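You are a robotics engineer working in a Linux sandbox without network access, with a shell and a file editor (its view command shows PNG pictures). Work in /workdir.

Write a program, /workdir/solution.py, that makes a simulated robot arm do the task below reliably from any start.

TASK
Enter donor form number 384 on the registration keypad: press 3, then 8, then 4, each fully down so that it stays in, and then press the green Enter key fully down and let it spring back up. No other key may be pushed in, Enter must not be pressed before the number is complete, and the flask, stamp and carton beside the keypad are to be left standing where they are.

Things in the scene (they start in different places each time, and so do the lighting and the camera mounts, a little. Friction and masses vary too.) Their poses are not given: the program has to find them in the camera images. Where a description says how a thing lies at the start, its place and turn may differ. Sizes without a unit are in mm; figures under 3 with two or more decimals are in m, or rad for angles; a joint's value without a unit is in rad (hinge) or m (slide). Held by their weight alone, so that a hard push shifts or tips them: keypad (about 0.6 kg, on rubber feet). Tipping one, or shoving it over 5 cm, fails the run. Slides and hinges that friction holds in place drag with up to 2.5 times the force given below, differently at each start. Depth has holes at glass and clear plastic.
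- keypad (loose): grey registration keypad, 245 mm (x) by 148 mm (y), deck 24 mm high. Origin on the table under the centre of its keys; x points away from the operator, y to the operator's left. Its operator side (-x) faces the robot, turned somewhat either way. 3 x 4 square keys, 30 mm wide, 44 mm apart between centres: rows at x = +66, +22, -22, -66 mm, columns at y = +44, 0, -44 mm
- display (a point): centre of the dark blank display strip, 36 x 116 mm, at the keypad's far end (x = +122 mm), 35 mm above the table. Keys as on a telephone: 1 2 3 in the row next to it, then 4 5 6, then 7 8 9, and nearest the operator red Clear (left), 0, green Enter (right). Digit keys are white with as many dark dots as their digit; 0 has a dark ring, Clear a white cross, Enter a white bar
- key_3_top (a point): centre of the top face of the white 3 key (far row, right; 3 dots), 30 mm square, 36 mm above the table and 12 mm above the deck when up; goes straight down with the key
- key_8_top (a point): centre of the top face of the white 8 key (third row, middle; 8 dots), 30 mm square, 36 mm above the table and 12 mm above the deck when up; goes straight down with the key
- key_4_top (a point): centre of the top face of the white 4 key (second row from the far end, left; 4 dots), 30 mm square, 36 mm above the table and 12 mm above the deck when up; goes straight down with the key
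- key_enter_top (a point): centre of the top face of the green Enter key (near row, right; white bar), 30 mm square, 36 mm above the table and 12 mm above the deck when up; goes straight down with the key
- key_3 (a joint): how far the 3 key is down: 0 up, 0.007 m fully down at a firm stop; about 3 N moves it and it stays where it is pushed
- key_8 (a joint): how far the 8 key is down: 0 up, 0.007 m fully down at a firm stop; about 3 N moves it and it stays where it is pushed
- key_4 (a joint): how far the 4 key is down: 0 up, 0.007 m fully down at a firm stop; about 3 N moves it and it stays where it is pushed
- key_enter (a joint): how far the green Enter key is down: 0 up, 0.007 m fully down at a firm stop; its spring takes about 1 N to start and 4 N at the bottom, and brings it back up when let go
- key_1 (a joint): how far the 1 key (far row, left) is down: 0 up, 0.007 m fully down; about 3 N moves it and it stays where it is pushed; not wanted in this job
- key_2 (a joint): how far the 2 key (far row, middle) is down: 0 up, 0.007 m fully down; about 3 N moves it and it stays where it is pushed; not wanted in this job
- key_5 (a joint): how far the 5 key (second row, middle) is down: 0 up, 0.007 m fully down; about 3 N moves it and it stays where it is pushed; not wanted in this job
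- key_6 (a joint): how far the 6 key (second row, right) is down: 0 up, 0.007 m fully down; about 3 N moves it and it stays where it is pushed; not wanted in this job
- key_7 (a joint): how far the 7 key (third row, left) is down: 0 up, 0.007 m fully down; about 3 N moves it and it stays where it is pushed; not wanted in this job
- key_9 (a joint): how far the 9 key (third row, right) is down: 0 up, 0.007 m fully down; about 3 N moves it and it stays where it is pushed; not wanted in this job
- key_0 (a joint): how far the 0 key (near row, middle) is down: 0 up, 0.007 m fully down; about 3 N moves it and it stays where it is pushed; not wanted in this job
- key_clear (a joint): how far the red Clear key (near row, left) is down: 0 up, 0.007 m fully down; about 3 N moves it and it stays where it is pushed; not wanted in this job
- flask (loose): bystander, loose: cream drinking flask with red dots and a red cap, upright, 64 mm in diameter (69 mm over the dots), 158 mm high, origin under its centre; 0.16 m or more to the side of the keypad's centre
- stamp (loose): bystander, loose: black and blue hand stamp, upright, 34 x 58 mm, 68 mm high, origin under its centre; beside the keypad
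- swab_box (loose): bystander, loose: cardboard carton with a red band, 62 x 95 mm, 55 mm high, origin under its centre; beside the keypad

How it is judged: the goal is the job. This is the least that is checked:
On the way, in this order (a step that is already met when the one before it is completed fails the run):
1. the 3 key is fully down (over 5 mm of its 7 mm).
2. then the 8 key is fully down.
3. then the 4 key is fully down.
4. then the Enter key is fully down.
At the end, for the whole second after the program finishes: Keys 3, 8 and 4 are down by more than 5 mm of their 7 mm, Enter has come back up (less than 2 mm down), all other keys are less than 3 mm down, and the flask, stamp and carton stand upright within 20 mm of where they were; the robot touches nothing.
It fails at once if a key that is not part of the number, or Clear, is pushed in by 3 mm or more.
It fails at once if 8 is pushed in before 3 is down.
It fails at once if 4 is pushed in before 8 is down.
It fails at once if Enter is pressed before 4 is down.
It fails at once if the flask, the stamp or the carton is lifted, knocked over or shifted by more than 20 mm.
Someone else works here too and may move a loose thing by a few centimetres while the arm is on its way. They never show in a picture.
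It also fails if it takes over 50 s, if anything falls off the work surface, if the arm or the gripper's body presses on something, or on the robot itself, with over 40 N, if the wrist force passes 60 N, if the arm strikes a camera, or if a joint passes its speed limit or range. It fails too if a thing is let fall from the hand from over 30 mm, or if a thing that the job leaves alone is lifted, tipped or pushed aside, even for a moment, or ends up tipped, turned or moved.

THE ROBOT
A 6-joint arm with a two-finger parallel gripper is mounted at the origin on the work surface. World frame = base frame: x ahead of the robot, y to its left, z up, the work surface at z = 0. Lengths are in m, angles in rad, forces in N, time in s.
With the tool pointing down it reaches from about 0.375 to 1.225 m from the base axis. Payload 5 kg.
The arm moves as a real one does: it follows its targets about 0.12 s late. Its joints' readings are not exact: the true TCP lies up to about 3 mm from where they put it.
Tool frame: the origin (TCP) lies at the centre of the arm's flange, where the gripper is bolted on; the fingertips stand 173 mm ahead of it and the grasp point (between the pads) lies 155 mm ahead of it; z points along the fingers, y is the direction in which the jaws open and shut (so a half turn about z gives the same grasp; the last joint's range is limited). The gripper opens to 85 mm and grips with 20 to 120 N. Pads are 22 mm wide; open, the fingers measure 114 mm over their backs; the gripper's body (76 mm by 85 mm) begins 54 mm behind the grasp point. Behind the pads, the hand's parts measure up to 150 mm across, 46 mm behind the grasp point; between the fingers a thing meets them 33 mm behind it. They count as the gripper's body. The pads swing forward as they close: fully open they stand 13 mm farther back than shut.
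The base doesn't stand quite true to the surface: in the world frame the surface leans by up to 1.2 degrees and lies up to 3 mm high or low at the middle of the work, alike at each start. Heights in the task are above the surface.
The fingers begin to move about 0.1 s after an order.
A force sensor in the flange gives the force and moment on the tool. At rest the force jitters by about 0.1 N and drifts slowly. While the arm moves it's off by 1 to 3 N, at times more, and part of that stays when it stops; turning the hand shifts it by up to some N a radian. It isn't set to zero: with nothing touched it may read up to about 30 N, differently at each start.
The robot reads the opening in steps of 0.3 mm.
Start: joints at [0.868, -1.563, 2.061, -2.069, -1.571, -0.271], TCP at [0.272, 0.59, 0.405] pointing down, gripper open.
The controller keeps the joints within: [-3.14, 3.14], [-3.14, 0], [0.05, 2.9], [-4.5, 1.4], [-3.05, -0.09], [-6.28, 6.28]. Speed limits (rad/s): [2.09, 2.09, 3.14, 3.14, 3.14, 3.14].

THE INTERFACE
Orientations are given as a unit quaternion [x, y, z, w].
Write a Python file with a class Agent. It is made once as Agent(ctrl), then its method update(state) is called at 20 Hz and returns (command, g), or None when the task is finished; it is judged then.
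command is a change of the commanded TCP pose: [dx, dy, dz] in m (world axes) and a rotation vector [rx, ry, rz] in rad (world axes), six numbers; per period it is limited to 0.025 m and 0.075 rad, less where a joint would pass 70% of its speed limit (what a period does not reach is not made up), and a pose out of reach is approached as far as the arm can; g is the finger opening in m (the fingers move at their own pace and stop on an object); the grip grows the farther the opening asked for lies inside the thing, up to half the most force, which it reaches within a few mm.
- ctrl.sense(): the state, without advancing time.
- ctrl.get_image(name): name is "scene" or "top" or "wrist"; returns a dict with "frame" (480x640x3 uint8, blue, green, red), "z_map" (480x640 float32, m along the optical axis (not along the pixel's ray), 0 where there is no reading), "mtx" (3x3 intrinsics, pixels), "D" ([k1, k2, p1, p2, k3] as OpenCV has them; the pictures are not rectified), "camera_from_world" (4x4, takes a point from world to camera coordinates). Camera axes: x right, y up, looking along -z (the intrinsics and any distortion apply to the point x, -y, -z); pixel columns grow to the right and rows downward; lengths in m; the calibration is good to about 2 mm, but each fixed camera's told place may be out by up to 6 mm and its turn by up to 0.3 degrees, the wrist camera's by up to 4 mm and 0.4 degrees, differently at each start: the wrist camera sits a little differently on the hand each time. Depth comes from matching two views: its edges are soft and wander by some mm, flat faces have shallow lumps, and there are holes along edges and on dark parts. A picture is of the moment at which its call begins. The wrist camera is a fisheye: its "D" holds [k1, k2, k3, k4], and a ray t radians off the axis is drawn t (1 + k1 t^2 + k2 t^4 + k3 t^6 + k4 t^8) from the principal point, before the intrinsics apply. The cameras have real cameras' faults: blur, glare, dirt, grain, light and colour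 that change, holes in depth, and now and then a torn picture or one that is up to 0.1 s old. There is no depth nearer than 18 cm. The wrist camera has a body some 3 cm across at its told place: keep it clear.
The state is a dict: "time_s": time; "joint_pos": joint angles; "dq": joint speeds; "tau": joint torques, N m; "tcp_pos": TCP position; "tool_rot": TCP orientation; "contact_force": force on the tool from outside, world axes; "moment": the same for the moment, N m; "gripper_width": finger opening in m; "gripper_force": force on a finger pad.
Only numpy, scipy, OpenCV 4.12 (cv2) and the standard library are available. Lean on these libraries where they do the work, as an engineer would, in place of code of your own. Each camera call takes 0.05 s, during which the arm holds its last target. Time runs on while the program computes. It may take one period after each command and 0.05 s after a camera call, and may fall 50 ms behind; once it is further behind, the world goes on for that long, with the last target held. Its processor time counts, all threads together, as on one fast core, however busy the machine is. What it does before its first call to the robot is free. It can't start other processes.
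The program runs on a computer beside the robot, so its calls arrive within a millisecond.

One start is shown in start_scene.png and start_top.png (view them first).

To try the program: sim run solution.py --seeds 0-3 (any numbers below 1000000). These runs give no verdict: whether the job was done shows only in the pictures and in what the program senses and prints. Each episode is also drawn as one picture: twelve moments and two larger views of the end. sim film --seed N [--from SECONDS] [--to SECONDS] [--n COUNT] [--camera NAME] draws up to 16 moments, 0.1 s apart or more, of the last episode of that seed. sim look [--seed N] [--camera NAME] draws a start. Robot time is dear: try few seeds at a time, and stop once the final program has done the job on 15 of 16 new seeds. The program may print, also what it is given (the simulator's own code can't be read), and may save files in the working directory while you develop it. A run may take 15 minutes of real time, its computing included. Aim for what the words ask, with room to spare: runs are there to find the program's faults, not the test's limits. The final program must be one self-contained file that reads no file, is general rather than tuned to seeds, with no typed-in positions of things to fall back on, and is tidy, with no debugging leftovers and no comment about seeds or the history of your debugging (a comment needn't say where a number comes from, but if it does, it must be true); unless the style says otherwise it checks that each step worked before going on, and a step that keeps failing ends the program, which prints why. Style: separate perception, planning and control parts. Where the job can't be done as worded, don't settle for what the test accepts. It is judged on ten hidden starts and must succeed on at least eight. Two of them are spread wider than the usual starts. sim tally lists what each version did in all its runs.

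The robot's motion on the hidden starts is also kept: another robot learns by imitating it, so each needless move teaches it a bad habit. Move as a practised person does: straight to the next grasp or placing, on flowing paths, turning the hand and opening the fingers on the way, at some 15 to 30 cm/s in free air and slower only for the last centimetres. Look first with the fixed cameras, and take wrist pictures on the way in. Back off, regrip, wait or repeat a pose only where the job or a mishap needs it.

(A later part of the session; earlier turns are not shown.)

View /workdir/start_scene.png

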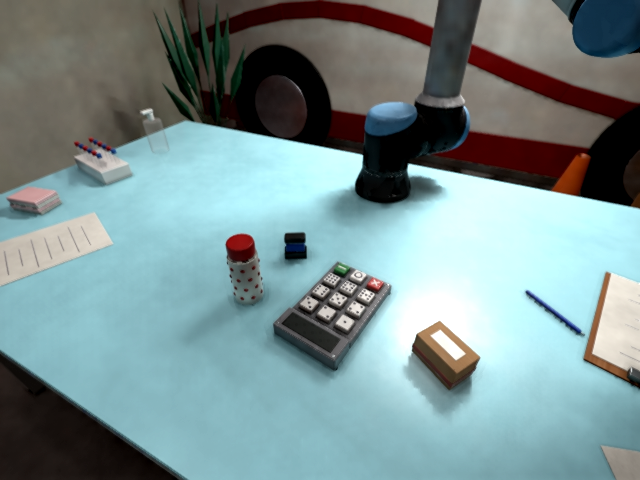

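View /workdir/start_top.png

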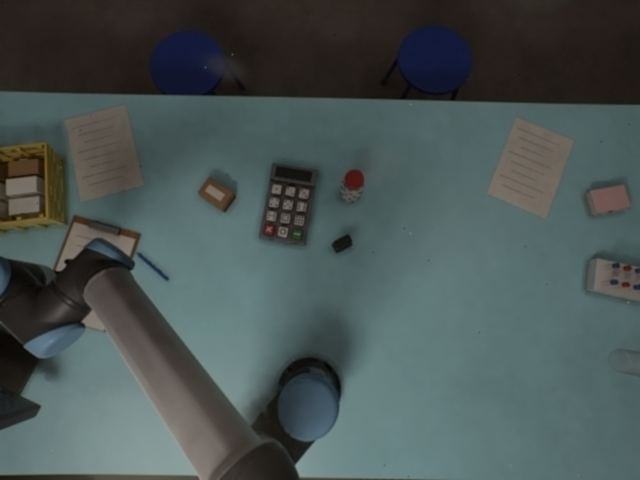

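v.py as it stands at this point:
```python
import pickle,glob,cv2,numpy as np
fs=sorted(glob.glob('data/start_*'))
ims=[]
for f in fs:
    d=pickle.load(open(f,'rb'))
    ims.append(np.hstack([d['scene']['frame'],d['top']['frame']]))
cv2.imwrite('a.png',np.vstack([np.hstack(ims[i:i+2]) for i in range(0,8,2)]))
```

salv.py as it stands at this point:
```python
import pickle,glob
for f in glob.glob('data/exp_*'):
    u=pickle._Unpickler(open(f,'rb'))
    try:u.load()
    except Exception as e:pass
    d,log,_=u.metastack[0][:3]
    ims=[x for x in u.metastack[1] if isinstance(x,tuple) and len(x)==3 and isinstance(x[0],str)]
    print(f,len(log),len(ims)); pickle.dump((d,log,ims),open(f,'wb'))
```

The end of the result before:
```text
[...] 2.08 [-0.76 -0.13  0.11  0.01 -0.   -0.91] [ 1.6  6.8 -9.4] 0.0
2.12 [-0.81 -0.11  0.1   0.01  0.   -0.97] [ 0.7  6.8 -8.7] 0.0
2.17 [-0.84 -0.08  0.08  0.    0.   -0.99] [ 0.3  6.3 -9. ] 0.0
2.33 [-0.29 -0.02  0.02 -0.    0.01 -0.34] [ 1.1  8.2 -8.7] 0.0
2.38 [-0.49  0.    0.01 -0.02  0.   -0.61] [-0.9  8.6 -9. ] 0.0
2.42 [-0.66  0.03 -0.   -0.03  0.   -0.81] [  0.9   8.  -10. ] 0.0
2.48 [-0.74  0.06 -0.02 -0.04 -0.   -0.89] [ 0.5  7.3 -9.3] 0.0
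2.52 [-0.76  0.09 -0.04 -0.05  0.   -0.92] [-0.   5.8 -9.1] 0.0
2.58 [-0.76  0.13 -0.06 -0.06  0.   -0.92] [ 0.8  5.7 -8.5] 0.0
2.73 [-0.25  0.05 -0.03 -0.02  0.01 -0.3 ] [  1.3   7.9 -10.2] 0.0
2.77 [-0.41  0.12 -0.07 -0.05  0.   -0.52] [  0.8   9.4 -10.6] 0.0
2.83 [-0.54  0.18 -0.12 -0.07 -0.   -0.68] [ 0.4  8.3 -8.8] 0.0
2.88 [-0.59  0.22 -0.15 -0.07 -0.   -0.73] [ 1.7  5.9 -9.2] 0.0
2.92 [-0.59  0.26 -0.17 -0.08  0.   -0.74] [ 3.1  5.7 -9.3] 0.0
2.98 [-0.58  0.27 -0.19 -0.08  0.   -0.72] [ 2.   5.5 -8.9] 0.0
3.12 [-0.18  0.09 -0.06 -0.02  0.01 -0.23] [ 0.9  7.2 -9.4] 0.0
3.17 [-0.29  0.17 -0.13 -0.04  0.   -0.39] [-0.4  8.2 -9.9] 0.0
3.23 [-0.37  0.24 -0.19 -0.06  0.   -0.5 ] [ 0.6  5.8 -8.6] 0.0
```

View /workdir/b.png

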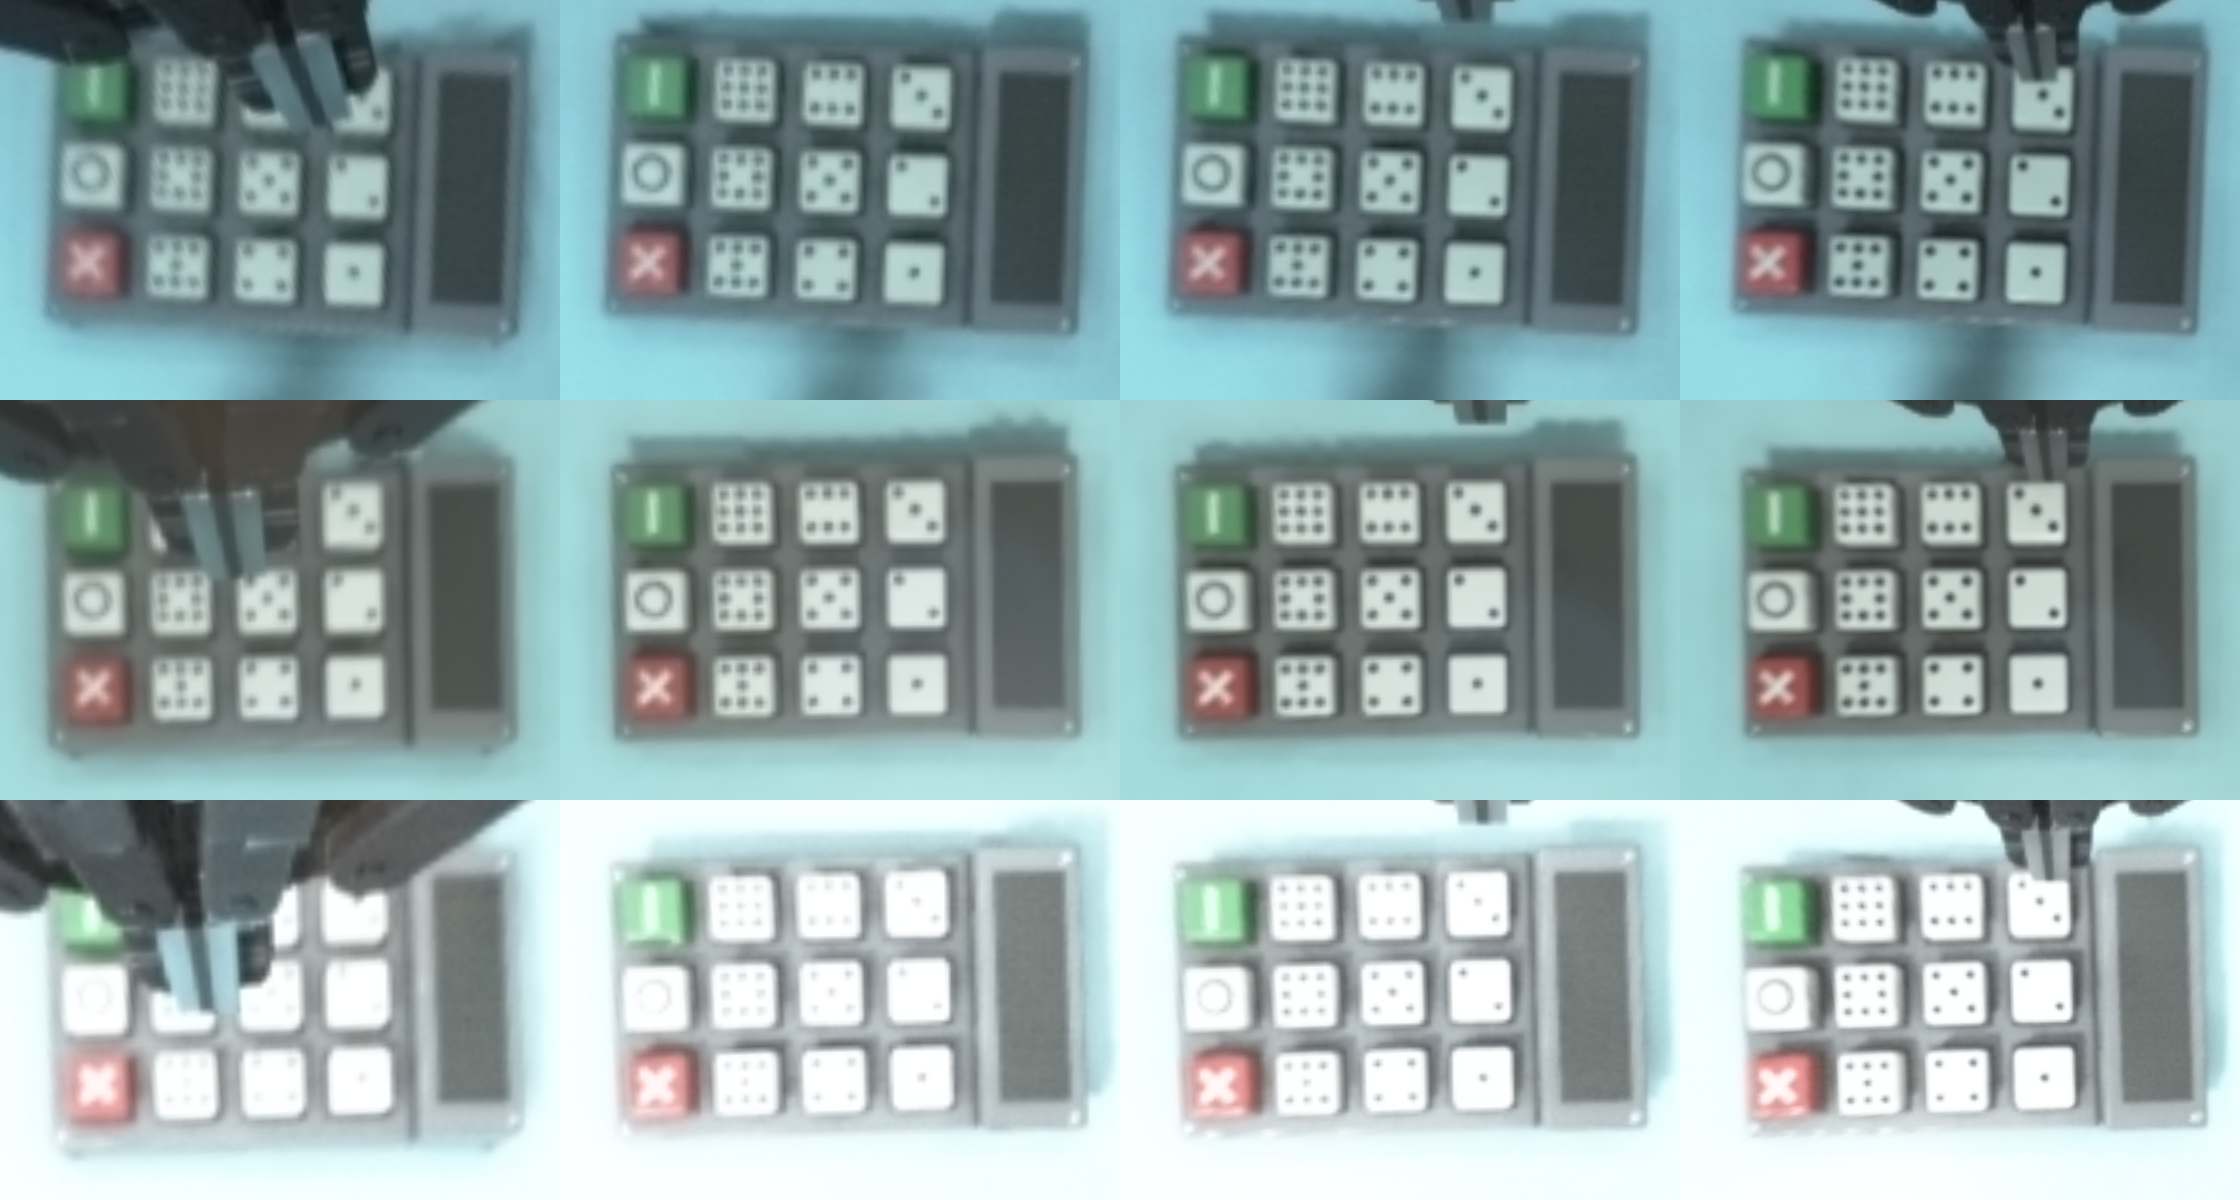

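```bash
cd /workdir; cat > solution.py <<'E'
"""Enter 3, 8, 4, Enter on the registration keypad with the shut fingertips.

Perception  finds the keypad by matching a drawing of it against pictures warped onto the plane
            of the key tops, and the flask (the only tall bystander) by its red cap.
Planning    picks a turn of the hand and curved paths that stay clear of the flask.
Control     follows the paths, looking on the way, and presses each key to its stop by feel.

Lengths are in m, angles in rad, forces in N, times in s, unless a name or comment says otherwise.
"""
from dataclasses import dataclass

import cv2
import numpy as np
from scipy.spatial.transform import Rotation

cv2.setNumThreads(1)

SEQUENCE = ("3", "8", "4", "Enter")
LAYOUT = (("1", "2", "3"), ("4", "5", "6"), ("7", "8", "9"), ("Clear", "0", "Enter"))
KEYS = {name: np.array([0.066 - 0.044 * row, 0.044 - 0.044 * column])
        for row, names in enumerate(LAYOUT) for column, name in enumerate(names)}
KEY_HEIGHT = 0.036
KEY_TRAVEL = 0.007
FLASK_RADIUS = 0.035
FLASK_HEIGHT = 0.158
TIP_LENGTH = 0.173
PERIOD = 0.05
UP = np.array([0.0, 0.0, 1.0])


class Failure(Exception):
    """A step could not be done; the message says why."""


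def wrap(angle):
    return (angle + np.pi) % (2 * np.pi) - np.pi


def smoothstep(u):
    u = np.clip(u, 0.0, 1.0)
    return u * u * (3 - 2 * u)


# ----------------------------------------------------------------------------------------------
# Perception
# ----------------------------------------------------------------------------------------------

WORK_CENTRE = np.array([0.6, 0.0])      # middle of the area ahead of the robot that is searched
WORK_REACH = 0.5
COARSE_PIXEL = 0.004
FINE_PIXEL = 0.001
DRAWING_HALF = 180                      # half the side of the keypad drawing, mm
KEY_PATCH_HALF = 20                     # half the side of one key's template, mm
KEY_SEARCH = 9                          # how far from its expected place a key is sought, mm
KEY_MATCH = 0.68                        # least correlation at which a key counts as seen


@dataclass
class Keypad:
    """Pose of the keypad: centre of the key tops, turn about z, and the slope of the table."""
    centre: np.ndarray
    yaw: float
    slope: np.ndarray

    @property
    def axes(self):
        """3 x 2 matrix that takes keypad (x, y) to a world offset along the table."""
        c, s = np.cos(self.yaw), np.sin(self.yaw)
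        flat = np.array([[c, -s], [s, c]])
        return np.vstack([flat, self.slope @ flat])

    def point(self, xy):
        return self.centre + self.axes @ xy

    def key(self, name):
        return self.point(KEYS[name])


@dataclass
class Sighting:
    """The keypad as one picture shows it, with the summed correlation of the keys that fit."""
    keypad: Keypad
    key_count: int
    score: float


class Picture:
    """One camera picture with its lens model and pose."""

    def __init__(self, shot):
        self.frame, self.depth = shot["frame"], shot["z_map"]
        self.mtx, self.dist = np.asarray(shot["mtx"], float), np.asarray(shot["D"], float)
        self.fisheye = self.dist.size == 4
        self.lens = cv2.fisheye if self.fisheye else cv2
        pose = np.diag([1.0, -1.0, -1.0, 1.0]) @ shot["camera_from_world"]
        self.rot, self.shift = pose[:3, :3], pose[:3, 3]
        self.eye = -self.rot.T @ self.shift

    def points(self, step, mask=True):
        """World points of every step-th pixel that has depth and lies in the mask."""
        v, u = (step * i for i in np.nonzero(((self.depth > 0) & mask)[::step, ::step]))
        if len(u) == 0:
            return np.empty((0, 3))
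        pixels = np.c_[u, v].astype(float)[:, None]
        rays = self.lens.undistortPoints(pixels, self.mtx, self.dist)[:, 0]
        return (np.c_[rays, np.ones(len(u))] * self.depth[v, u, None]) @ self.rot + self.eye

    def plan_view(self, keypad, pixel, half):
        """The picture warped onto the key tops: columns along keypad x, rows along keypad y."""
        corner = keypad.point(np.full(2, -half * pixel))
        to_camera = np.c_[self.rot @ keypad.axes * pixel, self.rot @ corner + self.shift]
        maps = self.lens.initUndistortRectifyMap(
            self.mtx, self.dist, np.linalg.inv(to_camera), np.eye(3), (2 * half + 1,) * 2, cv2.CV_32FC1)
        return cv2.remap(self.frame, *maps, cv2.INTER_LINEAR, borderMode=cv2.BORDER_REPLICATE)


def draw_keypad():
    """The keypad from above at 1 mm a pixel, laid out like Picture.plan_view."""
    y, x = np.mgrid[-DRAWING_HALF:DRAWING_HALF + 1, -DRAWING_HALF:DRAWING_HALF + 1].astype(float)
    drawing = np.full(x.shape + (3,), 80.0, np.float32)

    def paint(outside, colour):
        cover = np.clip(0.5 - outside, 0, 1)[..., None]
        drawing[:] += cover * (np.asarray(colour, float) - drawing)

    def box(u, v, half_u, half_v):
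        return np.maximum(abs(u) - half_u, abs(v) - half_v)

    middle, pair = [(0, 0)], [(-1, -1), (1, 1)]
    four = pair + [(-1, 1), (1, -1)]
    six = four + [(0, -1), (0, 1)]
    eight = six + [(-1, 0), (1, 0)]
    dots = {"1": middle, "2": pair, "3": pair + middle, "4": four, "5": four + middle,
            "6": six, "7": six + middle, "8": eight, "9": eight + middle}
    white, dark = 200, 60
    paint(box(x - 122, y, 18, 58), 35)
    for name, place in KEYS.items():
        u, v = x - 1000 * place[0], y - 1000 * place[1]
        paint(box(u, v, 15, 15), {"Clear": (65, 65, 175), "Enter": (80, 150, 70)}.get(name, white))
        if name == "Clear":
            a, b = (u + v) / np.sqrt(2), (u - v) / np.sqrt(2)
            paint(np.minimum(box(a, b, 10, 2), box(a, b, 2, 10)), white)
        elif name == "Enter":
            paint(box(u, v, 2.2, 9), white)
        elif name == "0":
            paint(abs(np.hypot(u, v) - 8) - 1.1, dark)
        for i, j in dots.get(name, ()):
            paint(np.hypot(u - 8.5 * i, v - 8.5 * j) - 2.4, dark)
    return drawing


def contrast(view):
    """Local brightness and red-green contrast of a coarse view, evened out for lighting."""
    blue, green, red = cv2.split(view.astype(np.float32))
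    detail = cv2.merge([(blue + green + red) / 3, red - green])
    detail = cv2.GaussianBlur(detail, (0, 0), 0.7) - cv2.blur(detail, (11, 11))
    energy = cv2.blur(detail[..., 0] ** 2 + detail[..., 1] ** 2, (11, 11))
    return detail / np.sqrt(energy + 9)[..., None]


def patch(view, name, half):
    """The square around one key in a 1 mm view."""
    u, v = np.rint(KEYS[name] / FINE_PIXEL).astype(int) + len(view) // 2
    return view[v - half:v + half + 1, u - half:u + half + 1]


DRAWING = draw_keypad()
KEY_TEMPLATES = {name: patch(cv2.GaussianBlur(DRAWING, (0, 0), 1.3), name, KEY_PATCH_HALF) for name in KEYS}
COARSE_TEMPLATE = contrast(cv2.GaussianBlur(DRAWING, (0, 0), 2)[::4, ::4])[29:62, 24:82]
COARSE_ORIGIN = np.array([21, 16])      # pixel of the keypad's centre in COARSE_TEMPLATE


def fit_table(picture):
    """Coefficients (a, b, c) of the table plane z = a x + b y + c."""
    points = picture.points(step=6)
    points = points[(np.hypot(*(points[:, :2] - WORK_CENTRE).T) < WORK_REACH) & (abs(points[:, 2]) < 0.03)]
    for tolerance in (0.012, 0.007, 0.005, 0.005):
        if len(points) < 100:
            return None
        design = np.c_[points[:, :2], np.ones(len(points))]
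        plane = np.linalg.lstsq(design, points[:, 2], rcond=None)[0]
        points = points[abs(design @ plane - points[:, 2]) < tolerance]
    return plane


def propose_poses(picture, around, reach, turns, count=3):
    """The best distinct coarse matches of the whole keypad near a pose."""
    half = int((reach + 0.15) / COARSE_PIXEL)
    matches = []
    for turn in turns:
        frame = Keypad(around.centre, around.yaw + turn, around.slope)
        view = contrast(picture.plan_view(frame, COARSE_PIXEL, half))
        scores = cv2.matchTemplate(view, COARSE_TEMPLATE, cv2.TM_CCORR)
        for _ in range(count):
            _, score, _, at = cv2.minMaxLoc(scores)
            cv2.circle(scores, at, 6, 0, -1)
            centre = frame.point((at + COARSE_ORIGIN - half) * COARSE_PIXEL)
            matches.append((score, Keypad(centre, frame.yaw, frame.slope)))
    poses = []
    for _, pose in sorted(matches, key=lambda match: -match[0]):
        if len(poses) < count and all(np.linalg.norm(pose.centre - p.centre) > 0.02 for p in poses):
            poses.append(pose)
    return poses


def match_keys(picture, keypad, names):
    """For each named key that is seen: where it appears in keypad coordinates, and how well."""
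    view = picture.plan_view(keypad, FINE_PIXEL, 66 + KEY_PATCH_HALF + KEY_SEARCH).astype(np.float32)
    seen = {}
    for name in names:
        window = patch(view, name, KEY_PATCH_HALF + KEY_SEARCH)
        scores = cv2.matchTemplate(window, KEY_TEMPLATES[name], cv2.TM_CCOEFF_NORMED)
        _, score, _, (u, v) = cv2.minMaxLoc(scores)
        if score > KEY_MATCH and 0 < min(u, v) and max(u, v) < 2 * KEY_SEARCH:
            before = np.array([scores[v, u - 1], scores[v - 1, u]])
            after = np.array([scores[v, u + 1], scores[v + 1, u]])
            peak = np.array([u, v]) + 0.5 * (after - before) / (2 * score - before - after + 1e-6)
            seen[name] = KEYS[name] + (peak - KEY_SEARCH) * FINE_PIXEL, score
    return seen


def refine_pose(picture, keypad, names):
    """Fit the pose to the single keys. In a wrist picture their spacing also gives the height."""
    seen = match_keys(picture, keypad, names)
    if len(seen) < 2:
        return None
    model = np.array([KEYS[name] for name in seen])
    places, scores = map(np.array, zip(*seen.values()))
    fit, inliers = cv2.estimateAffinePartial2D(model, places, ransacReprojThreshold=0.0025)
    if fit is None:
        return None
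    scale, inliers = np.hypot(*fit[:, 0]), inliers.ravel() > 0
    if abs(scale - 1) > 0.15:
        return None
    centre = keypad.point(fit[:, 2])
    if picture.fisheye:
        centre = picture.eye + (centre - picture.eye) / scale
    pose = Keypad(centre, keypad.yaw + np.arctan2(fit[1, 0], fit[0, 0]), keypad.slope)
    return Sighting(pose, inliers.sum(), (scores[inliers] - KEY_MATCH).sum())


def find_keypad(picture, around, reach, turns, names):
    """The best sighting among the expected pose and the coarse matches, or None."""
    guesses = [around] + propose_poses(picture, around, reach, turns)
    sightings = [s for s in (refine_pose(picture, guess, names) for guess in guesses) if s]
    if not sightings:
        return None
    return refine_pose(picture, max(sightings, key=lambda s: s.score).keypad, names)


def find_flask(picture, keypad):
    """Centre of the top of the flask's red cap, or None if it is not seen."""
    _, green, red = cv2.split(picture.frame.astype(np.float32))
    points = picture.points(step=1, mask=red > 1.2 * green + 8)
    offsets = points - keypad.centre
    heights = offsets[:, 2] - offsets[:, :2] @ keypad.slope + KEY_HEIGHT
    cap = points[(abs(heights - FLASK_HEIGHT) < 0.014) & (np.hypot(*offsets[:, :2].T) < 0.4), :2]
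    if len(cap) < 40:
        return None
    cap = cap[np.hypot(*(cap - np.median(cap, axis=0)).T) < 1.5 * FLASK_RADIUS]
    if len(cap) < 40:
        return None
    xy = np.percentile(cap, [5, 95], axis=0).mean(axis=0)
    table = keypad.centre[2] + (xy - keypad.centre[:2]) @ keypad.slope - KEY_HEIGHT
    return np.append(xy, table + FLASK_HEIGHT)


def key_depth(picture, keypad, name):
    """How far a key stands below the key tops, from its parallax; None if it is not seen."""
    seen = match_keys(picture, keypad, [name])
    if not seen:
        return None
    ray = keypad.point(seen[name][0]) - picture.eye
    miss = (keypad.key(name) - picture.eye - ray)[:2]
    return -ray[2] * (miss @ ray[:2]) / (ray[:2] @ ray[:2])


class Scene:
    """What is known of the keypad and the flask, kept up to date picture by picture."""

    FIXED_ERROR = 0.006
    WRIST_ERROR = 0.0015
    PICTURE_AGE = 0.1
    TRACK_REACH = 0.07
    TRACK_TURNS = np.radians(np.arange(-24, 25, 6))
    SEARCH_TURNS = np.radians(np.arange(-102, 103, 6))

    def __init__(self, ctrl):
        self.ctrl = ctrl
        self.keypad = None
        self.flask = None
        self.confirmed = False          # the latest picture showed the keypad where it was expected
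        self.raised = list(KEYS)
        self._variance = self.FIXED_ERROR ** 2
        self._heights = []
        self._touch = None

    def survey(self):
        """Find the table, the keypad and the flask with the fixed cameras."""
        for _ in range(3):
            pictures = [Picture(self.ctrl.get_image(name)) for name in ("top", "scene")]
            planes = [plane for plane in map(fit_table, pictures) if plane is not None]
            if planes and self._search(pictures, np.mean(planes, axis=0)):
                return
        raise Failure("the fixed cameras do not show the keypad")

    def _search(self, pictures, table):
        middle = Keypad(np.append(WORK_CENTRE, table @ [*WORK_CENTRE, 1] + KEY_HEIGHT), 0.0, table[:2])
        for picture in pictures:
            sighting = find_keypad(picture, middle, WORK_REACH, self.SEARCH_TURNS, self.raised)
            if sighting and sighting.key_count >= 8:
                self.keypad = sighting.keypad
                self._heights = [self._level(self.keypad.centre)]
                for other in pictures:
                    self._see_flask(other)
                    if other is not picture:
                        self._see_keypad(other, 0.0)
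                return True
        return False

    def look(self, camera, hand_speed):
        """Take one picture and update; hand_speed is how fast the hand moves across the table."""
        picture = Picture(self.ctrl.get_image(camera))
        self._see_keypad(picture, hand_speed)
        self._see_flask(picture)

    def _see_flask(self, picture):
        flask = find_flask(picture, self.keypad)
        if flask is not None:
            self.flask = flask

    def _see_keypad(self, picture, hand_speed):
        self.confirmed = False
        sighting = find_keypad(picture, self.keypad, self.TRACK_REACH, self.TRACK_TURNS, self.raised)
        if sighting is None or sighting.key_count < (3 if picture.fisheye else 6):
            return
        seen, known = sighting.keypad, self.keypad
        # A wrist picture may be old, which misplaces the keypad by the way the hand has come since.
        lag = self.PICTURE_AGE * hand_speed if picture.fisheye else 0.0
        error = self.WRIST_ERROR if picture.fisheye else self.FIXED_ERROR
        variance = error ** 2 + (lag / 2) ** 2
        gap = max(np.linalg.norm((seen.key(name) - known.key(name))[:2]) for name in SEQUENCE)
        self.confirmed = gap < lag + 2.5 * np.sqrt(self._variance + error ** 2)
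        if self.confirmed:
            gain = self._variance / (self._variance + variance)
        elif sighting.key_count >= 5:
            gain = 1.0                  # the keypad has been moved
        else:
            return
        self._variance = gain * variance
        if picture.fisheye:
            self._heights.append(self._level(seen.centre))
        xy = known.centre[:2] + gain * (seen.centre - known.centre)[:2]
        centre = np.append(xy, np.median(self._heights) + known.slope @ xy)
        self.keypad = Keypad(centre, known.yaw + gain * wrap(seen.yaw - known.yaw), known.slope)

    def _level(self, point):
        """Height of a point with the table's slope taken out."""
        return point[2] - self.keypad.slope @ point[:2]

    @property
    def height_error(self):
        """How far the true key tops may lie from where key_top puts them."""
        return 0.005 if self._touch is None else 0.002

    def key_top(self, name):
        """Centre of a key's top: its place by sight, its height by touch once a key was pressed."""
        top = self.keypad.key(name)
        if self._touch is not None:
            top[2] = self._touch + self.keypad.slope @ top[:2]
        return top

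    def note_pressed(self, name, stop):
        self._touch = self._level(stop) + KEY_TRAVEL
        if name != "Enter":
            self.raised.remove(name)

    def depth_of(self, name):
        """How far a key is down according to a new wrist picture; None if that does not show it."""
        picture = Picture(self.ctrl.get_image("wrist"))
        sighting = refine_pose(picture, self.keypad, [key for key in self.raised if key != name])
        if sighting is None or sighting.key_count < 3:
            return None
        return key_depth(picture, sighting.keypad, name)


# ----------------------------------------------------------------------------------------------
# Planning (positions are those of the fingertips; heading is the direction of tool x)
# ----------------------------------------------------------------------------------------------

HOVER = 0.010               # paths to a key end this far above its top
HOP_RISE = 0.040            # height of a hop's control points above its ends
RETREAT = 0.075
WANTED_CLEARANCE = 0.045
CRUISE_SPEED = 0.28
ACCELERATION = 0.55
TURN_RATE = 0.9

# The shut hand as spheres: along the heading, to its left, above the fingertips, radius.
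HAND = np.array([[0, 0, 0.012, 0.015], [0, 0, 0.045, 0.035],
                 [0, 0.042, 0.075, 0.027], [0, -0.042, 0.075, 0.027],
                 [0, 0, 0.105, 0.048], [0, 0, 0.145, 0.048], [0, 0, 0.19, 0.05],
                 [0.068, -0.009, 0.143, 0.022]])        # the last is the wrist camera


def clearance(tips, headings, flask):
    """Least gap between the hand and the flask over the given hand poses."""
    if flask is None:
        return np.inf
    headings = np.reshape(headings, (-1, 1))
    spheres = (tips[:, :1] + 1j * tips[:, 1:2]) + (HAND[:, 0] + 1j * HAND[:, 1]) * np.exp(1j * headings)
    beside = np.maximum(abs(spheres - complex(*flask[:2])) - FLASK_RADIUS, 0)
    above = np.maximum(tips[:, 2:] + HAND[:, 2] - flask[2], 0)
    return (np.hypot(beside, above) - HAND[:, 3]).min()


def choose_heading(keypad, flask, present):
    """A heading for all the presses: clear of the flask, little turning, the keys in view."""
    bottoms = np.array([keypad.key(name) - KEY_TRAVEL * UP for name in SEQUENCE])
    route = np.concatenate([np.linspace(a, b, 5) for a, b in zip(bottoms, bottoms[1:])])
    best_view = keypad.yaw + np.pi / 2      # camera on the left: the hand hides the fewest keys

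    def cost(heading):
        shortfall = max(WANTED_CLEARANCE - clearance(route, heading, flask), 0)
        return 120 * shortfall + abs(wrap(heading - best_view)) + 0.5 * abs(heading - present)

    return min(present + wrap(best_view + np.radians(np.arange(0, 360, 15)) - present), key=cost)


class Path:
    """A cubic Bezier curve, followed by arc length, whose end can be moved on the way."""

    def __init__(self, *controls):
        u = np.linspace(0, 1, 120)[:, None]
        weights = (1 - u) ** 3, 3 * u * (1 - u) ** 2, 3 * u ** 2 * (1 - u), u ** 3
        self._set(sum(weight * point for weight, point in zip(weights, controls)))

    def _set(self, points):
        self.points = points
        self.marks = np.r_[0, np.cumsum(np.linalg.norm(np.diff(points, axis=0), axis=1))]
        self.done = 0.0

    def _at(self, distance):
        return np.array([np.interp(distance, self.marks, axis) for axis in self.points.T]).T

    @property
    def remaining(self):
        return self.marks[-1] - self.done

    def advance(self, distance):
        self.done = min(self.done + distance, self.marks[-1])
        return self._at(self.done)

    def retarget(self, end):
        """Bend what is left of the path so that it finishes at a new end."""
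        rest = self._at(np.linspace(self.done, self.marks[-1], 120))
        self._set(rest + smoothstep(np.linspace(0, 1.25, 120))[:, None] * (end - rest[-1]))


TURN_LEAD = 0.12            # the approach's turn is over this far before its end


def plan_approach(start, end, start_heading, end_heading, flask):
    """A swoop that comes down steeply on the end, no higher than the flask makes necessary."""
    lead = start + 0.45 * (end - start) * [1, 1, 0]
    wanted = min(WANTED_CLEARANCE + 0.02, clearance(end[None], end_heading, flask) - 0.005)
    for rise in np.arange(0.13, 0.4, 0.03):
        path = Path(start, lead + max(rise - 0.22, 0) * UP, end + rise * UP, end)
        turned = np.clip(path.marks / (path.marks[-1] - TURN_LEAD), 0, 1)
        if clearance(path.points, start_heading + turned * (end_heading - start_heading), flask) > wanted:
            break
    return path


def plan_hop(start, end):
    """An arch that leaves one key straight up and comes straight down on the next."""
    return Path(start, start + (HOP_RISE + HOVER) * UP, end + (HOP_RISE - HOVER) * UP, end)


def plan_line(start, end):
    return Path(*np.linspace(start, end, 4))


# ----------------------------------------------------------------------------------------------
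# Control
# ----------------------------------------------------------------------------------------------

APPROACH_LOOKS = ((0.30, "scene"), (0.15, "wrist"), (0.08, "wrist"), (0.025, "wrist"))  # way left, camera
HOP_LOOKS = ((0.02, "wrist"),)
ARRIVAL_SPEED = 0.05
STROKE_SPEED = 0.035
CREEP_SPEED = 0.010
TOUCH_FORCE = 2.2
STOP_FORCE = 13.0           # well above the heaviest drag of a key
BUMP_FORCE = 18.0
AIM_TOLERANCE = 0.005
ATTEMPTS = 3
TIME_LIMIT = 45.0


class Arm:
    """Turns wanted fingertip poses into commands. The hand points down, its fingers shut."""

    MAX_STEP = 0.0245
    MAX_TURN = 0.073

    def __init__(self, state):
        self.state = state
        self.velocity = np.zeros(3)
        self.speed = 0.0
        self.free_force = self.force
        self.resync()

    @property
    def tip(self):
        return self.state["tcp_pos"] + Rotation.from_quat(self.state["tool_rot"]).apply(TIP_LENGTH * UP)

    @property
    def force(self):
        return np.asarray(self.state["contact_force"])

    def sense(self, state):
        elapsed = state["time_s"] - self.state["time_s"]
        if elapsed > 0:
            self.velocity = (state["tcp_pos"] - self.state["tcp_pos"]) / elapsed
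        self.state = state

    def resync(self):
        """Take the measured pose for the commanded one, which holds while the arm is at rest."""
        self._rotation = Rotation.from_quat(self.state["tool_rot"])
        self.target = self.state["tcp_pos"] - TIP_LENGTH * UP
        ahead = self._rotation.apply([1, 0, 0])
        self.heading = np.arctan2(ahead[1], ahead[0])

    def command(self, target, turn=0.0):
        step = target - self.target
        step *= min(1.0, self.MAX_STEP / max(np.linalg.norm(step), 1e-9))
        self.target = self.target + step
        self.heading += np.clip(turn, -self.MAX_TURN, self.MAX_TURN)
        rotation = Rotation.from_euler("xz", [np.pi, self.heading])
        spin, self._rotation = (rotation * self._rotation.inv()).as_rotvec(), rotation
        return np.r_[step, spin], 0.0

    def hold(self, periods):
        self.speed = 0.0
        for _ in range(periods):
            yield self.command(self.target)


class Agent:
    """Runs the job as a generator that yields one command a period."""

    def __init__(self, ctrl):
        self.arm = Arm(ctrl.sense())
        self.scene = Scene(ctrl)
        self.heading = self.arm.heading
        self.job = self.run()

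    def update(self, state):
        self.arm.sense(state)
        if state["time_s"] > TIME_LIMIT:
            print("Stopped: out of time")
            return None
        return next(self.job, None)

    def run(self):
        try:
            self.scene.survey()
        except Failure as failure:
            print(f"Stopped: {failure}")
            return
        try:
            for name in SEQUENCE:
                yield from self.go_to(name)
                yield from self.enter(name)
        except Failure as failure:
            print(f"Stopped: {failure}")
            yield from self.lift(RETREAT)
            return
        yield from self.lift(RETREAT)
        self.check_enter_released()

    def hover_point(self, name):
        return self.scene.key_top(name) + HOVER * UP

    def go_to(self, name):
        """Travel to just above a key: a swoop to the first, a hop to each of the others."""
        arm, scene = self.arm, self.scene
        if name == SEQUENCE[0]:
            self.heading = choose_heading(scene.keypad, scene.flask, arm.heading)
            path = plan_approach(arm.target, self.hover_point(name), arm.heading, self.heading, scene.flask)
            yield from self.follow(path, name, APPROACH_LOOKS)
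        else:
            yield from self.follow(plan_hop(arm.target, self.hover_point(name)), name, HOP_LOOKS)

    def enter(self, name):
        """Press a key once the aim is confirmed; after a mishap, back off, look and try again."""
        arm, scene = self.arm, self.scene
        for attempt in range(ATTEMPTS):
            if attempt:
                yield from self.come_again(name)
            if not scene.confirmed:
                yield from self.confirm(name)
            if not scene.confirmed:
                trouble = "the pictures do not confirm where the keypad is"
            elif not (yield from self.line_up(name)):
                trouble = "the fingertips do not get above it"
            elif not (yield from self.press(name)):
                trouble = "it was not felt to go down to its stop"
            else:
                scene.note_pressed(name, arm.tip)
                return
            print(f"Key {name}: {trouble}")
        raise Failure(f"key {name} failed {ATTEMPTS} times: {trouble}")

    def confirm(self, name):
        """Look from where the hand is until a picture agrees with what is known."""
        for camera in ("wrist", "scene", "wrist"):
            yield from self.arm.hold(1)
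            self.look(camera)
            if self.scene.confirmed:
                return

    def come_again(self, name):
        """Rise for a wider view, find the keypad afresh and come back down."""
        yield from self.lift(RETREAT)
        self.arm.resync()
        self.look("scene")
        self.look("wrist")
        end = self.hover_point(name)
        over = np.append(end[:2], self.arm.target[2])
        yield from self.follow(Path(self.arm.target, over, over, end), name, APPROACH_LOOKS[-1:])

    def line_up(self, name):
        """Make sure that the fingertips are over the key and the hand has finished turning."""
        arm = self.arm
        for _ in range(12):
            hover, turn = self.hover_point(name), self.heading - arm.heading
            if np.linalg.norm((arm.tip - hover)[:2]) < AIM_TOLERANCE and abs(turn) < 0.1:
                return True
            arm.speed = 0.0
            step = np.clip(hover - arm.target, -0.005, 0.005)
            yield arm.command(arm.target + step, np.clip(turn, -TURN_RATE * PERIOD, TURN_RATE * PERIOD))
        return False

    def press(self, name):
        """Push straight down, creeping the last of the way, until the key's stop is felt."""
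        arm = self.arm
        top, slack = self.scene.key_top(name), self.scene.height_error
        bottom = top[2] - KEY_TRAVEL
        creep_from = bottom + slack
        heights, forces = [arm.tip[2]], [arm.force[2]]
        free = arm.free_force[2]
        while forces[-1] - free < STOP_FORCE:
            if heights[-1] < bottom - 2 * slack:
                return False
            if len(forces) > 2 and forces[-1] - np.median(forces[:-1]) > TOUCH_FORCE:
                creep_from = max(creep_from, heights[-1] - KEY_TRAVEL + 0.001)
            stroke = np.clip(arm.target[2] - creep_from, CREEP_SPEED * PERIOD, STROKE_SPEED * PERIOD)
            yield arm.command(np.append(top[:2], arm.target[2] - stroke))
            heights.append(arm.tip[2])
            forces.append(arm.force[2])
        arm.speed = ARRIVAL_SPEED
        above_stop, load = np.array(heights) - heights[-1], np.array(forces)
        sinking = load[(above_stop > 0.001) & (above_stop < KEY_TRAVEL - 0.0015)]
        in_air = load[above_stop > KEY_TRAVEL + 0.0005]
        felt_travel = len(sinking) and len(in_air) and np.median(sinking) - np.median(in_air) > 1.2
        return bool(felt_travel) or abs(heights[-1] - bottom) < 0.002

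    def lift(self, height):
        yield from self.follow(plan_line(self.arm.target, self.arm.target + height * UP))
        yield from self.arm.hold(4)

    def check_enter_released(self):
        depth = self.scene.depth_of("Enter")
        if depth is None:
            print("Number entered; the wrist camera does not show whether Enter came back up")
        elif depth > 0.6 * KEY_TRAVEL:
            print("Stopped: Enter has not come back up")
        else:
            print("Number entered")

    def look(self, camera):
        scene = self.scene
        scene.look(camera, np.linalg.norm(self.arm.velocity[:2]))
        self.heading = choose_heading(scene.keypad, scene.flask, self.heading)

    def follow(self, path, name=None, looks=()):
        """Follow a path, to above the named key if there is one, taking pictures on the way.

        A picture costs a period in which the target stands still. The steps before and after it
        are each half a period longer, so that the arm keeps its pace.
        """
        arm, looks = self.arm, list(looks)
        end_speed = ARRIVAL_SPEED if name else 0.0
        start, owed, turn_rate = arm.target, 0.0, 0.0
        while path.remaining > 1e-5:
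            looking = bool(looks) and path.remaining - arm.speed * PERIOD < looks[0][0]
            dt = PERIOD + owed + (PERIOD / 2 if looking else 0.0)
            braking = np.sqrt(end_speed ** 2 + 2 * ACCELERATION * max(path.remaining - arm.speed * dt / 2, 0))
            turn = self.heading - arm.heading
            way_to_turn = max(path.remaining - TURN_LEAD, 0.02)
            pace = max(TURN_RATE * way_to_turn / max(abs(turn), 1e-6), 0.1)
            arm.speed = min(arm.speed + ACCELERATION * dt, max(min(CRUISE_SPEED, pace), arm.speed - ACCELERATION * dt),
                            max(braking, 0.02))
            turn_rate = min(abs(turn) * arm.speed / way_to_turn, TURN_RATE, turn_rate + 3 * dt)
            yield arm.command(path.advance(arm.speed * dt), np.sign(turn) * min(turn_rate * dt, abs(turn)))
            owed = 0.0
            if name and np.linalg.norm(arm.tip - start) > KEY_TRAVEL + 0.002:
                self.watch_force()
            if looking:
                self.look(looks.pop(0)[1])
                path.retarget(self.hover_point(name))
                owed = PERIOD / 2

    def watch_force(self):
        """Track the sensor's reading in free air, and stop if the hand meets something."""
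        arm = self.arm
        if np.linalg.norm(arm.force - arm.free_force) > BUMP_FORCE:
            arm.speed = 0.0
            raise Failure("the hand met something on its way")
        arm.free_force = arm.free_force + 0.2 * (arm.force - arm.free_force)
E
cat > t1.py <<'E'
from solution import *
import pickle,glob,time
np.set_printoptions(precision=1,suppress=True,linewidth=200)
class C:
    def get_image(s,n): return s.d[n]
for f in sorted(glob.glob('data/start_*')):
    c=C();c.d=pickle.load(open(f,'rb'));S=Scene(c);t=time.time();S.survey();t=time.time()-t
    k=S.keypad;print(f,k.centre*1e3,round(np.degrees(k.yaw),1),S.confirmed,'t',round(t,2),'flask',np.linalg.pinv(k.axes)[:,:2]@(S.flask-k.centre)[:2]*1e3)
    h=choose_heading(k,S.flask,1.139);print('   heading',round(np.degrees(h-k.yaw)),round(np.degrees(h-1.139)),clearance(np.array([k.key(n)-.007*UP for n in SEQUENCE]),h,S.flask).round(3))
    mid=Keypad(np.r_[WORK_CENTRE,k.centre[2]+k.slope@(WORK_CENTRE-k.centre[:2])],0,k.slope)
    for n in('top','scene'):
        p=Picture(c.d[n]);s=find_keypad(p,mid,.5,S.SEARCH_TURNS,list(KEYS))
        print('   ',n,(s.keypad.centre-k.centre)*1e3,round(np.degrees(s.keypad.yaw),1),s.key_count,np.array([v[1]*100 for v in match_keys(p,s.keypad,KEYS).values()]).round(),(find_flask(p,k)-S.flask)*1e3)
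for f in sorted(glob.glob('data/exp_*')):
    d,log,ims=pickle.load(open(f,'rb'));c=C();c.d=d;S=Scene(c);S.survey();k=S.keypad;print(f,k.key('3')*1e3)
    for n,st,im in ims:
        p=Picture(im);t=time.time();s=find_keypad(p,k,.07,S.TRACK_TURNS,list(KEYS));fl=find_flask(p,k);t=time.time()-t
        print(n,(st['tcp_pos']-k.key('3'))*1e3-[0,0,173],s and (s.keypad.key('3')*1e3,np.degrees(s.keypad.yaw).round(1).item(),int(s.key_count),round(float(s.score),2)),fl is not None and (fl-S.flask)*1e3,round(t,3))
E
python3 t1.py
```

```text
data/start_0_860.pkl [ 577.  -119.1   37. ] -6.9 True t 0.72 flask [ -77.1 -179.1]
   heading 90 18 0.053
    top [ 4.2  1.2 -0. ] -6.9 12 [97. 96. 95. 94. 93. 92. 90. 89. 86. 79. 94. 77.] [ 0.4  1.5 -0. ]
    scene [-4.2 -1.2  0. ] -6.8 10 [94. 93. 84. 89. 91. 78. 85. 83. 70. 73.] [0. 0. 0.]
data/start_1_1102.pkl [ 492.1 -194.3   38.7] 1.6 True t 0.66 flask [  79.1 -196.9]
   heading 90 26 0.071
    top [-3.3 -4.9  0.1] 1.5 12 [96. 96. 95. 93. 93. 91. 88. 87. 85. 78. 94. 77.] [-10.5  -8.3   0.2]
    scene [ 3.3  4.9 -0.1] 1.6 9 [92. 92. 83. 89. 84. 75. 82. 76. 68.] [0. 0. 0.]
data/start_2_1101.pkl [540.7  25.6  31.8] -0.6 True t 0.7 flask [ -86.  -194.3]
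   heading 90 24 0.069
    top [ 2.8 -3.3  0.1] -0.7 12 [96. 96. 95. 93. 93. 91. 89. 89. 87. 74. 93. 78.] [-5.  -6.3  0.1]
    scene [-2.8  3.3 -0.1] -0.5 10 [97. 95. 92. 93. 92. 88. 85. 85. 82. 71.] [0. 0. 0.]
data/start_3_1100.pkl [534.8 269.5  26.5] 57.3 True t 0.72 flask [  9.  201.8]
   heading 75 67 0.047
    top [-4.3  5.8 -0.1] 57.2 12 [96. 96. 95. 93. 92. 91. 88. 87. 86. 79. 93. 78.] [-18.8  11.7  -0.1]
    scene [ 4.3 -5.8  0.1] 57.4 9 [83. 88. 93. 80. 93. 93. 91. 93. 84.] [0. 0. 0.]
data/start_4_1104.pkl [587.9   2.8  31.7] -24.2 True t 0.68 flask [ 48.7 220. ]
   heading 90 1 0.054
    top [ 2.4  2.8 -0.1] -24.4 12 [97. 95. 94. 93. 92. 90. 89. 88. 86. 80. 92. 78.] [-4.4 -0.7  0. ]
    scene [-2.4 -2.8  0.1] -24.0 10 [97. 97. 83. 95. 95. 78. 93. 92. 71. 79.] [0. 0. 0.]
data/start_5_1732.pkl [ 468.2 -133.1   35.4] -17.1 True t 0.69 flask [ -64.4 -220.1]
   heading 90 8 0.093
    top [-2.9 -0.5  0. ] -17.0 12 [97. 95. 94. 93. 92. 90. 90. 87. 84. 78. 93. 72.] [-16.3  -5.7   0.1]
    scene [ 2.9  0.5 -0. ] -17.1 7 [97. 96. 74. 94. 92. 89. 88.] [0. 0. 0.]
data/start_6_1729.pkl [527.9 206.3  33. ] -22.1 True t 0.7 flask [ -90.9 -173.6]
   heading 90 3 0.049
    top [-2.3  0.5 -0. ] -22.3 12 [96. 95. 95. 92. 93. 91. 88. 88. 87. 70. 93. 77.] [-10.9  -0.6   0. ]
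    scene [ 2.3 -0.5  0. ] -21.9 12 [96. 96. 94. 94. 94. 91. 90. 90. 87. 74. 90. 69.] [0. 0. 0.]
data/start_7_1735.pkl [587.1  48.6  34.1] -47.7 True t 0.68 flask [  64.7 -203.4]
   heading 90 -23 0.076
    top [ 2.3 -2.5  0. ] -47.8 12 [93. 95. 95. 89. 92. 91. 86. 87. 86. 72. 93. 75.] [-5.7 -9.1  0.2]
    scene [-2.3  2.5 -0. ] -47.5 10 [94. 93. 81. 90. 89. 74. 85. 83. 76. 92. 90. 74.] [0. 0. 0.]
data/exp_0.530_0.275.pkl [607.4 301.3  25.9]
wrist [-333.1  287.   205.7] (array([604.1, 298. ,  26.5]), 56.8, 6, 0.89) False 0.087
scene [-331.5  285.6  205.6] (array([611.7, 295.5,  26. ]), 57.4, 9, 1.86) [ 1.7 -0.  -0. ] 0.086
wrist [-316.2  272.5  204.5] (array([603. , 299.7,  28.1]), 57.1, 7, 1.0) False 0.086
scene [-312.   268.9  204.1] (array([611.7, 295.5,  26. ]), 57.4, 9, 1.85) [-0.2 -0.2  0. ] 0.087
wrist [-285.2  245.8  202.1] (array([607.3, 292.7,  20. ]), 57.4, 6, 0.84) False 0.086
scene [-279.1  240.6  201.7] (array([611.6, 295.5,  26. ]), 57.4, 9, 1.86) [ 1.2 -0.6  0. ] 0.085
wrist [-244.   210.3  199.1] (array([607.2, 292.6,  20.1]), 57.4, 3, 0.59) False 0.085
scene [-236.6  204.   198.5] (array([611.7, 295.5,  26. ]), 57.3, 9, 1.88) [ 1.2 -0.7  0. ] 0.085
wrist [-196.6  169.6  195.6] None False 0.071
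scene [-188.7  162.7  195. ] (array([611.7, 295.5,  26. ]), 57.3, 9, 1.89) [-0.5 -0.   0. ] 0.089
wrist [-147.1  126.9  191.9] None [-8.4  5.9 -0.1] 0.071
scene [-139.1  120.   191.3] (array([611.6, 295.5,  26. ]), 57.4, 9, 1.87) [ 0.3 -0.1  0. ] 0.085
wrist [-99.3  85.6 188.3] (array([605.6, 296.2,  26. ]), 57.9, 4, 0.69) [-7.   2.1 -0. ] 0.081
scene [-92.   79.3 187.8] (array([611.6, 295.5,  26. ]), 57.4, 9, 1.86) [  0.3 -13.1   0.2] 0.079
wrist [-57.4  49.4 185.2] (array([606.1, 295.1,  26.8]), 57.5, 9, 1.94) False 0.084
scene [-51.4  44.2 184.7] (array([611.6, 295.5,  26. ]), 57.3, 9, 1.87) False 0.076
wrist [-25.1  21.5 182.8] (array([606.5, 295.2,  27.3]), 57.5, 11, 2.55) False 0.081
scene [-21.1  18.  182.5] (array([611.7, 295.5,  26. ]), 57.4, 9, 1.87) False 0.077
wrist [ -6.7   5.5 181.4] (array([606.7, 295.2,  27.5]), 57.5, 11, 2.66) False 0.08
scene [ -5.2   4.3 181.3] (array([611.6, 295.5,  26. ]), 57.4, 9, 1.87) False 0.08
wrist [ -3.3   2.7 179.2] (array([606.7, 295.2,  27.7]), 57.4, 11, 2.65) False 0.081
scene [ -3.3   2.7 177.1] (array([611.6, 295.5,  26. ]), 57.4, 9, 1.87) False 0.078
wrist [ -3.2   2.7 161. ] (array([606.8, 295.3,  27.6]), 57.4, 11, 2.64) False 0.078
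scene [ -3.3   2.7 155.5] (array([611.6, 295.5,  26. ]), 57.4, 9, 1.86) [ 3.1 15.9 -0.3] 0.076
wrist [ -3.2   2.7 128.3] (array([606.8, 295.3,  27.1]), 57.4, 11, 2.6) False 0.08
scene [ -3.2   2.7 121.2] (array([611.6, 295.5,  26. ]), 57.4, 9, 1.87) [ 4.7 12.  -0.2] 0.081
wrist [-3.2  2.7 90.2] (array([607.1, 295.6,  27.4]), 57.5, 10, 2.5) False 0.086
scene [-3.2  2.7 82.9] (array([611.7, 295.5,  26. ]), 57.4, 8, 1.69) [12.6 14.6 -0.2] 0.081
wrist [-3.3  2.7 55. ] (array([607.2, 295.8,  27.2]), 57.5, 10, 2.28) False 0.086
data/exp_0.544_0.022.pkl [606.2 -19.1  32.5]
wrist [-331.8  605.1  199.1] (array([586.7,  -0.8,  47.7]), -1.8, 3, 0.22) False 0.088
scene [-330.1  602.1  199. ] (array([603.6, -15.7,  32.4]), -0.5, 10, 1.99) [-0.2 -1.6  0. ] 0.095
wrist [-314.6  574.   197.9] (array([591.4, -11.4,  41.7]), -2.2, 5, 0.35) False 0.091
scene [-310.3  566.3  197.5] (array([603.6, -15.7,  32.4]), -0.5, 10, 1.98) [ 1.1 -1.5  0. ] 0.085
wrist [-282.8  516.9  195.6] (array([593.4, -12.2,  40.8]), -0.8, 4, 0.45) False 0.089
scene [-276.6  505.7  195.1] (array([603.6, -15.7,  32.4]), -0.5, 10, 1.98) [ 0.8 -0.3  0. ] 0.079
wrist [-240.8  441.   192.6] None False 0.068
scene [-233.3  427.5  192. ] (array([603.6, -15.6,  32.4]), -0.5, 10, 1.98) [-1.  -0.9  0. ] 0.082
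wrist [-192.6  353.8  189. ] None False 0.067
scene [-184.4  339.1  188.4] (array([603.7, -15.6,  32.4]), -0.4, 11, 2.09) [ 0.3 -1.6  0. ] 0.082
wrist [-142.2  262.5  185.3] None False 0.069
scene [-134.1  247.9  184.7] (array([603.7, -15.6,  32.4]), -0.5, 10, 2.0) [ 1.2 -1.2  0. ] 0.082
wrist [-93.7 174.5 181.8] (array([601. , -23.8,  29.5]), -0.4, 3, 0.77) False 0.089
scene [-86.2 161.1 181.2] (array([603.7, -15.6,  32.4]), -0.5, 10, 1.96) [ 0.4 -1.4  0. ] 0.081
wrist [-51.   97.  178.6] (array([600.9, -23.4,  31.3]), -0.4, 10, 2.25) False 0.08
scene [-44.9  85.9 178.2] (array([603.6, -15.6,  32.4]), -0.5, 10, 1.98) [-0.2 -0.9  0. ] 0.079
wrist [-18.3  37.5 176.2] (array([601.1, -23.6,  31.5]), -0.6, 12, 2.79) False 0.082
scene [-14.2  30.  175.9] (array([603.7, -15.6,  32.4]), -0.5, 10, 1.96) [ 2.9 -7.5  0.1] 0.081
wrist [  0.4   3.2 174.8] (array([601.3, -23.5,  32. ]), -0.6, 12, 2.87) False 0.082
scene [  1.9   0.6 174.7] (array([603.7, -15.6,  32.4]), -0.5, 10, 1.96) False 0.079
wrist [  3.8  -2.9 172.6] (array([601.2, -23.4,  31.7]), -0.6, 12, 2.85) False 0.086
scene [  3.8  -2.9 170.7] (array([603.7, -15.6,  32.4]), -0.5, 10, 1.96) False 0.08
wrist [  3.9  -2.9 155.4] (array([601.3, -23.5,  31.8]), -0.6, 12, 2.86) False 0.091
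scene [  3.9  -2.9 150.2] (array([603.7, -15.6,  32.4]), -0.5, 10, 1.96) False 0.084
wrist [  3.9  -2.9 124.5] (array([601.3, -23.5,  31.5]), -0.6, 11, 2.78) False 0.09
scene [  3.9  -3.  117.8] (array([603.8, -15.5,  32.4]), -0.4, 10, 1.96) False 0.085
wrist [ 3.9 -2.9 88.4] (array([601.3, -23.6,  31.1]), -0.6, 11, 2.69) False 0.088
scene [ 3.9 -2.9 81.5] (array([603.8, -15.4,  32.4]), -0.4, 10, 1.95) False 0.086
wrist [ 3.9 -2.9 55. ] (array([601.5, -23.6,  31.5]), -0.6, 10, 2.56) False 0.085
data/exp_0.582_-0.117.pkl [ 637.2 -170.7   37.6]
wrist [-362.5  755.7  194. ] None False 0.073
scene [-360.7  752.   193.9] (array([ 633.1, -171.8,   37.6]), -6.8, 10, 1.59) [ 0.7  0.7 -0. ] 0.079
wrist [-343.5  717.3  192.8] (array([ 635.5, -158.2,   39.3]), -4.6, 3, 0.11) False 0.089
scene [-338.8  707.8  192.5] (array([ 633. , -172. ,   37.6]), -6.9, 10, 1.63) [ 0.3  0.9 -0. ] 0.086
wrist [-308.5  646.6  190.5] (array([ 637.6, -163.7,   36.9]), -4.2, 4, 0.33) False 0.095
scene [-301.7  632.8  190.1] (array([ 632.8, -172.1,   37.6]), -6.9, 9, 1.65) [ 0.8  0.7 -0. ] 0.084
wrist [-262.3  552.8  187.5] (array([ 627.3, -151.5,   45.1]), -6.2, 2, 0.23) False 0.08
scene [-254.   536.1  186.9] (array([ 633. , -172.2,   37.6]), -6.9, 9, 1.56) [-0.2 -0.7  0. ] 0.08
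wrist [-209.1  445.   183.9] None False 0.067
scene [-200.2  426.9  183.3] (array([ 632.7, -172. ,   37.6]), -7.1, 9, 1.52) [-0.1  0.6 -0. ] 0.081
wrist [-153.8  332.3  180.2] None False 0.07
scene [-144.8  314.1  179.6] (array([ 632.6, -171.7,   37.6]), -7.1, 10, 1.53) [ 0.9 -0.2 -0. ] 0.084
wrist [-100.4  223.4  176.8] (array([ 634.4, -172.4,   28. ]), -7.8, 3, 0.41) False 0.085
scene [-92.2 206.7 176.2] (array([ 632.7, -171.4,   37.6]), -6.9, 10, 1.45) [ 0.9  2.  -0. ] 0.083
wrist [-53.5 127.5 173.6] (array([ 635.3, -170.4,   34.6]), -6.3, 6, 1.06) False 0.084
scene [-46.8 113.8 173.2] (array([ 632.8, -171.3,   37.6]), -6.9, 10, 1.45) [ 4.8  1.  -0. ] 0.08
wrist [-17.6  53.8 171.1] (array([ 634.9, -171. ,   34.5]), -6.6, 10, 2.02) False 0.083
scene [-13.1  44.6 170.8] (array([ 632.9, -171.2,   37.6]), -7.0, 10, 1.44) False 0.084
wrist [  3.   11.5 169.7] (array([ 635. , -170.9,   35.4]), -6.7, 10, 2.0) False 0.09
scene [  4.6   8.2 169.7] (array([ 632.7, -171.4,   37.6]), -7.1, 10, 1.46) [ 1.8 12.6 -0.2] 0.084
wrist [  6.7   3.9 167.6] (array([ 635.1, -170.9,   36.1]), -6.6, 10, 1.99) False 0.085
scene [  6.7   3.9 165.7] (array([ 632.7, -171.3,   37.6]), -7.0, 10, 1.43) [-0.2 10.8 -0.2] 0.082
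wrist [  6.8   3.9 150.5] (array([ 635.3, -170.8,   35.6]), -6.6, 10, 2.04) False 0.083
scene [  6.8   3.9 145.4] (array([ 632.9, -171.2,   37.6]), -6.9, 10, 1.37) [ 0.  18.9 -0.3] 0.083
wrist [  6.8   3.9 119.9] (array([ 635.6, -171. ,   35.6]), -6.7, 10, 2.05) False 0.09
scene [  6.8   3.8 113.1] (array([ 632.9, -171.2,   37.6]), -7.0, 10, 1.36) False 0.081
wrist [ 6.8  3.8 84. ] (array([ 636. , -171. ,   35.5]), -6.6, 10, 2.05) False 0.083
scene [ 6.8  3.9 77.1] (array([ 632.9, -171.1,   37.6]), -7.0, 9, 1.3) [-3.4 12.4 -0.2] 0.087
wrist [ 6.8  3.9 50.8] (array([ 636.5, -170.9,   35.5]), -6.5, 10, 1.92) False 0.086
```

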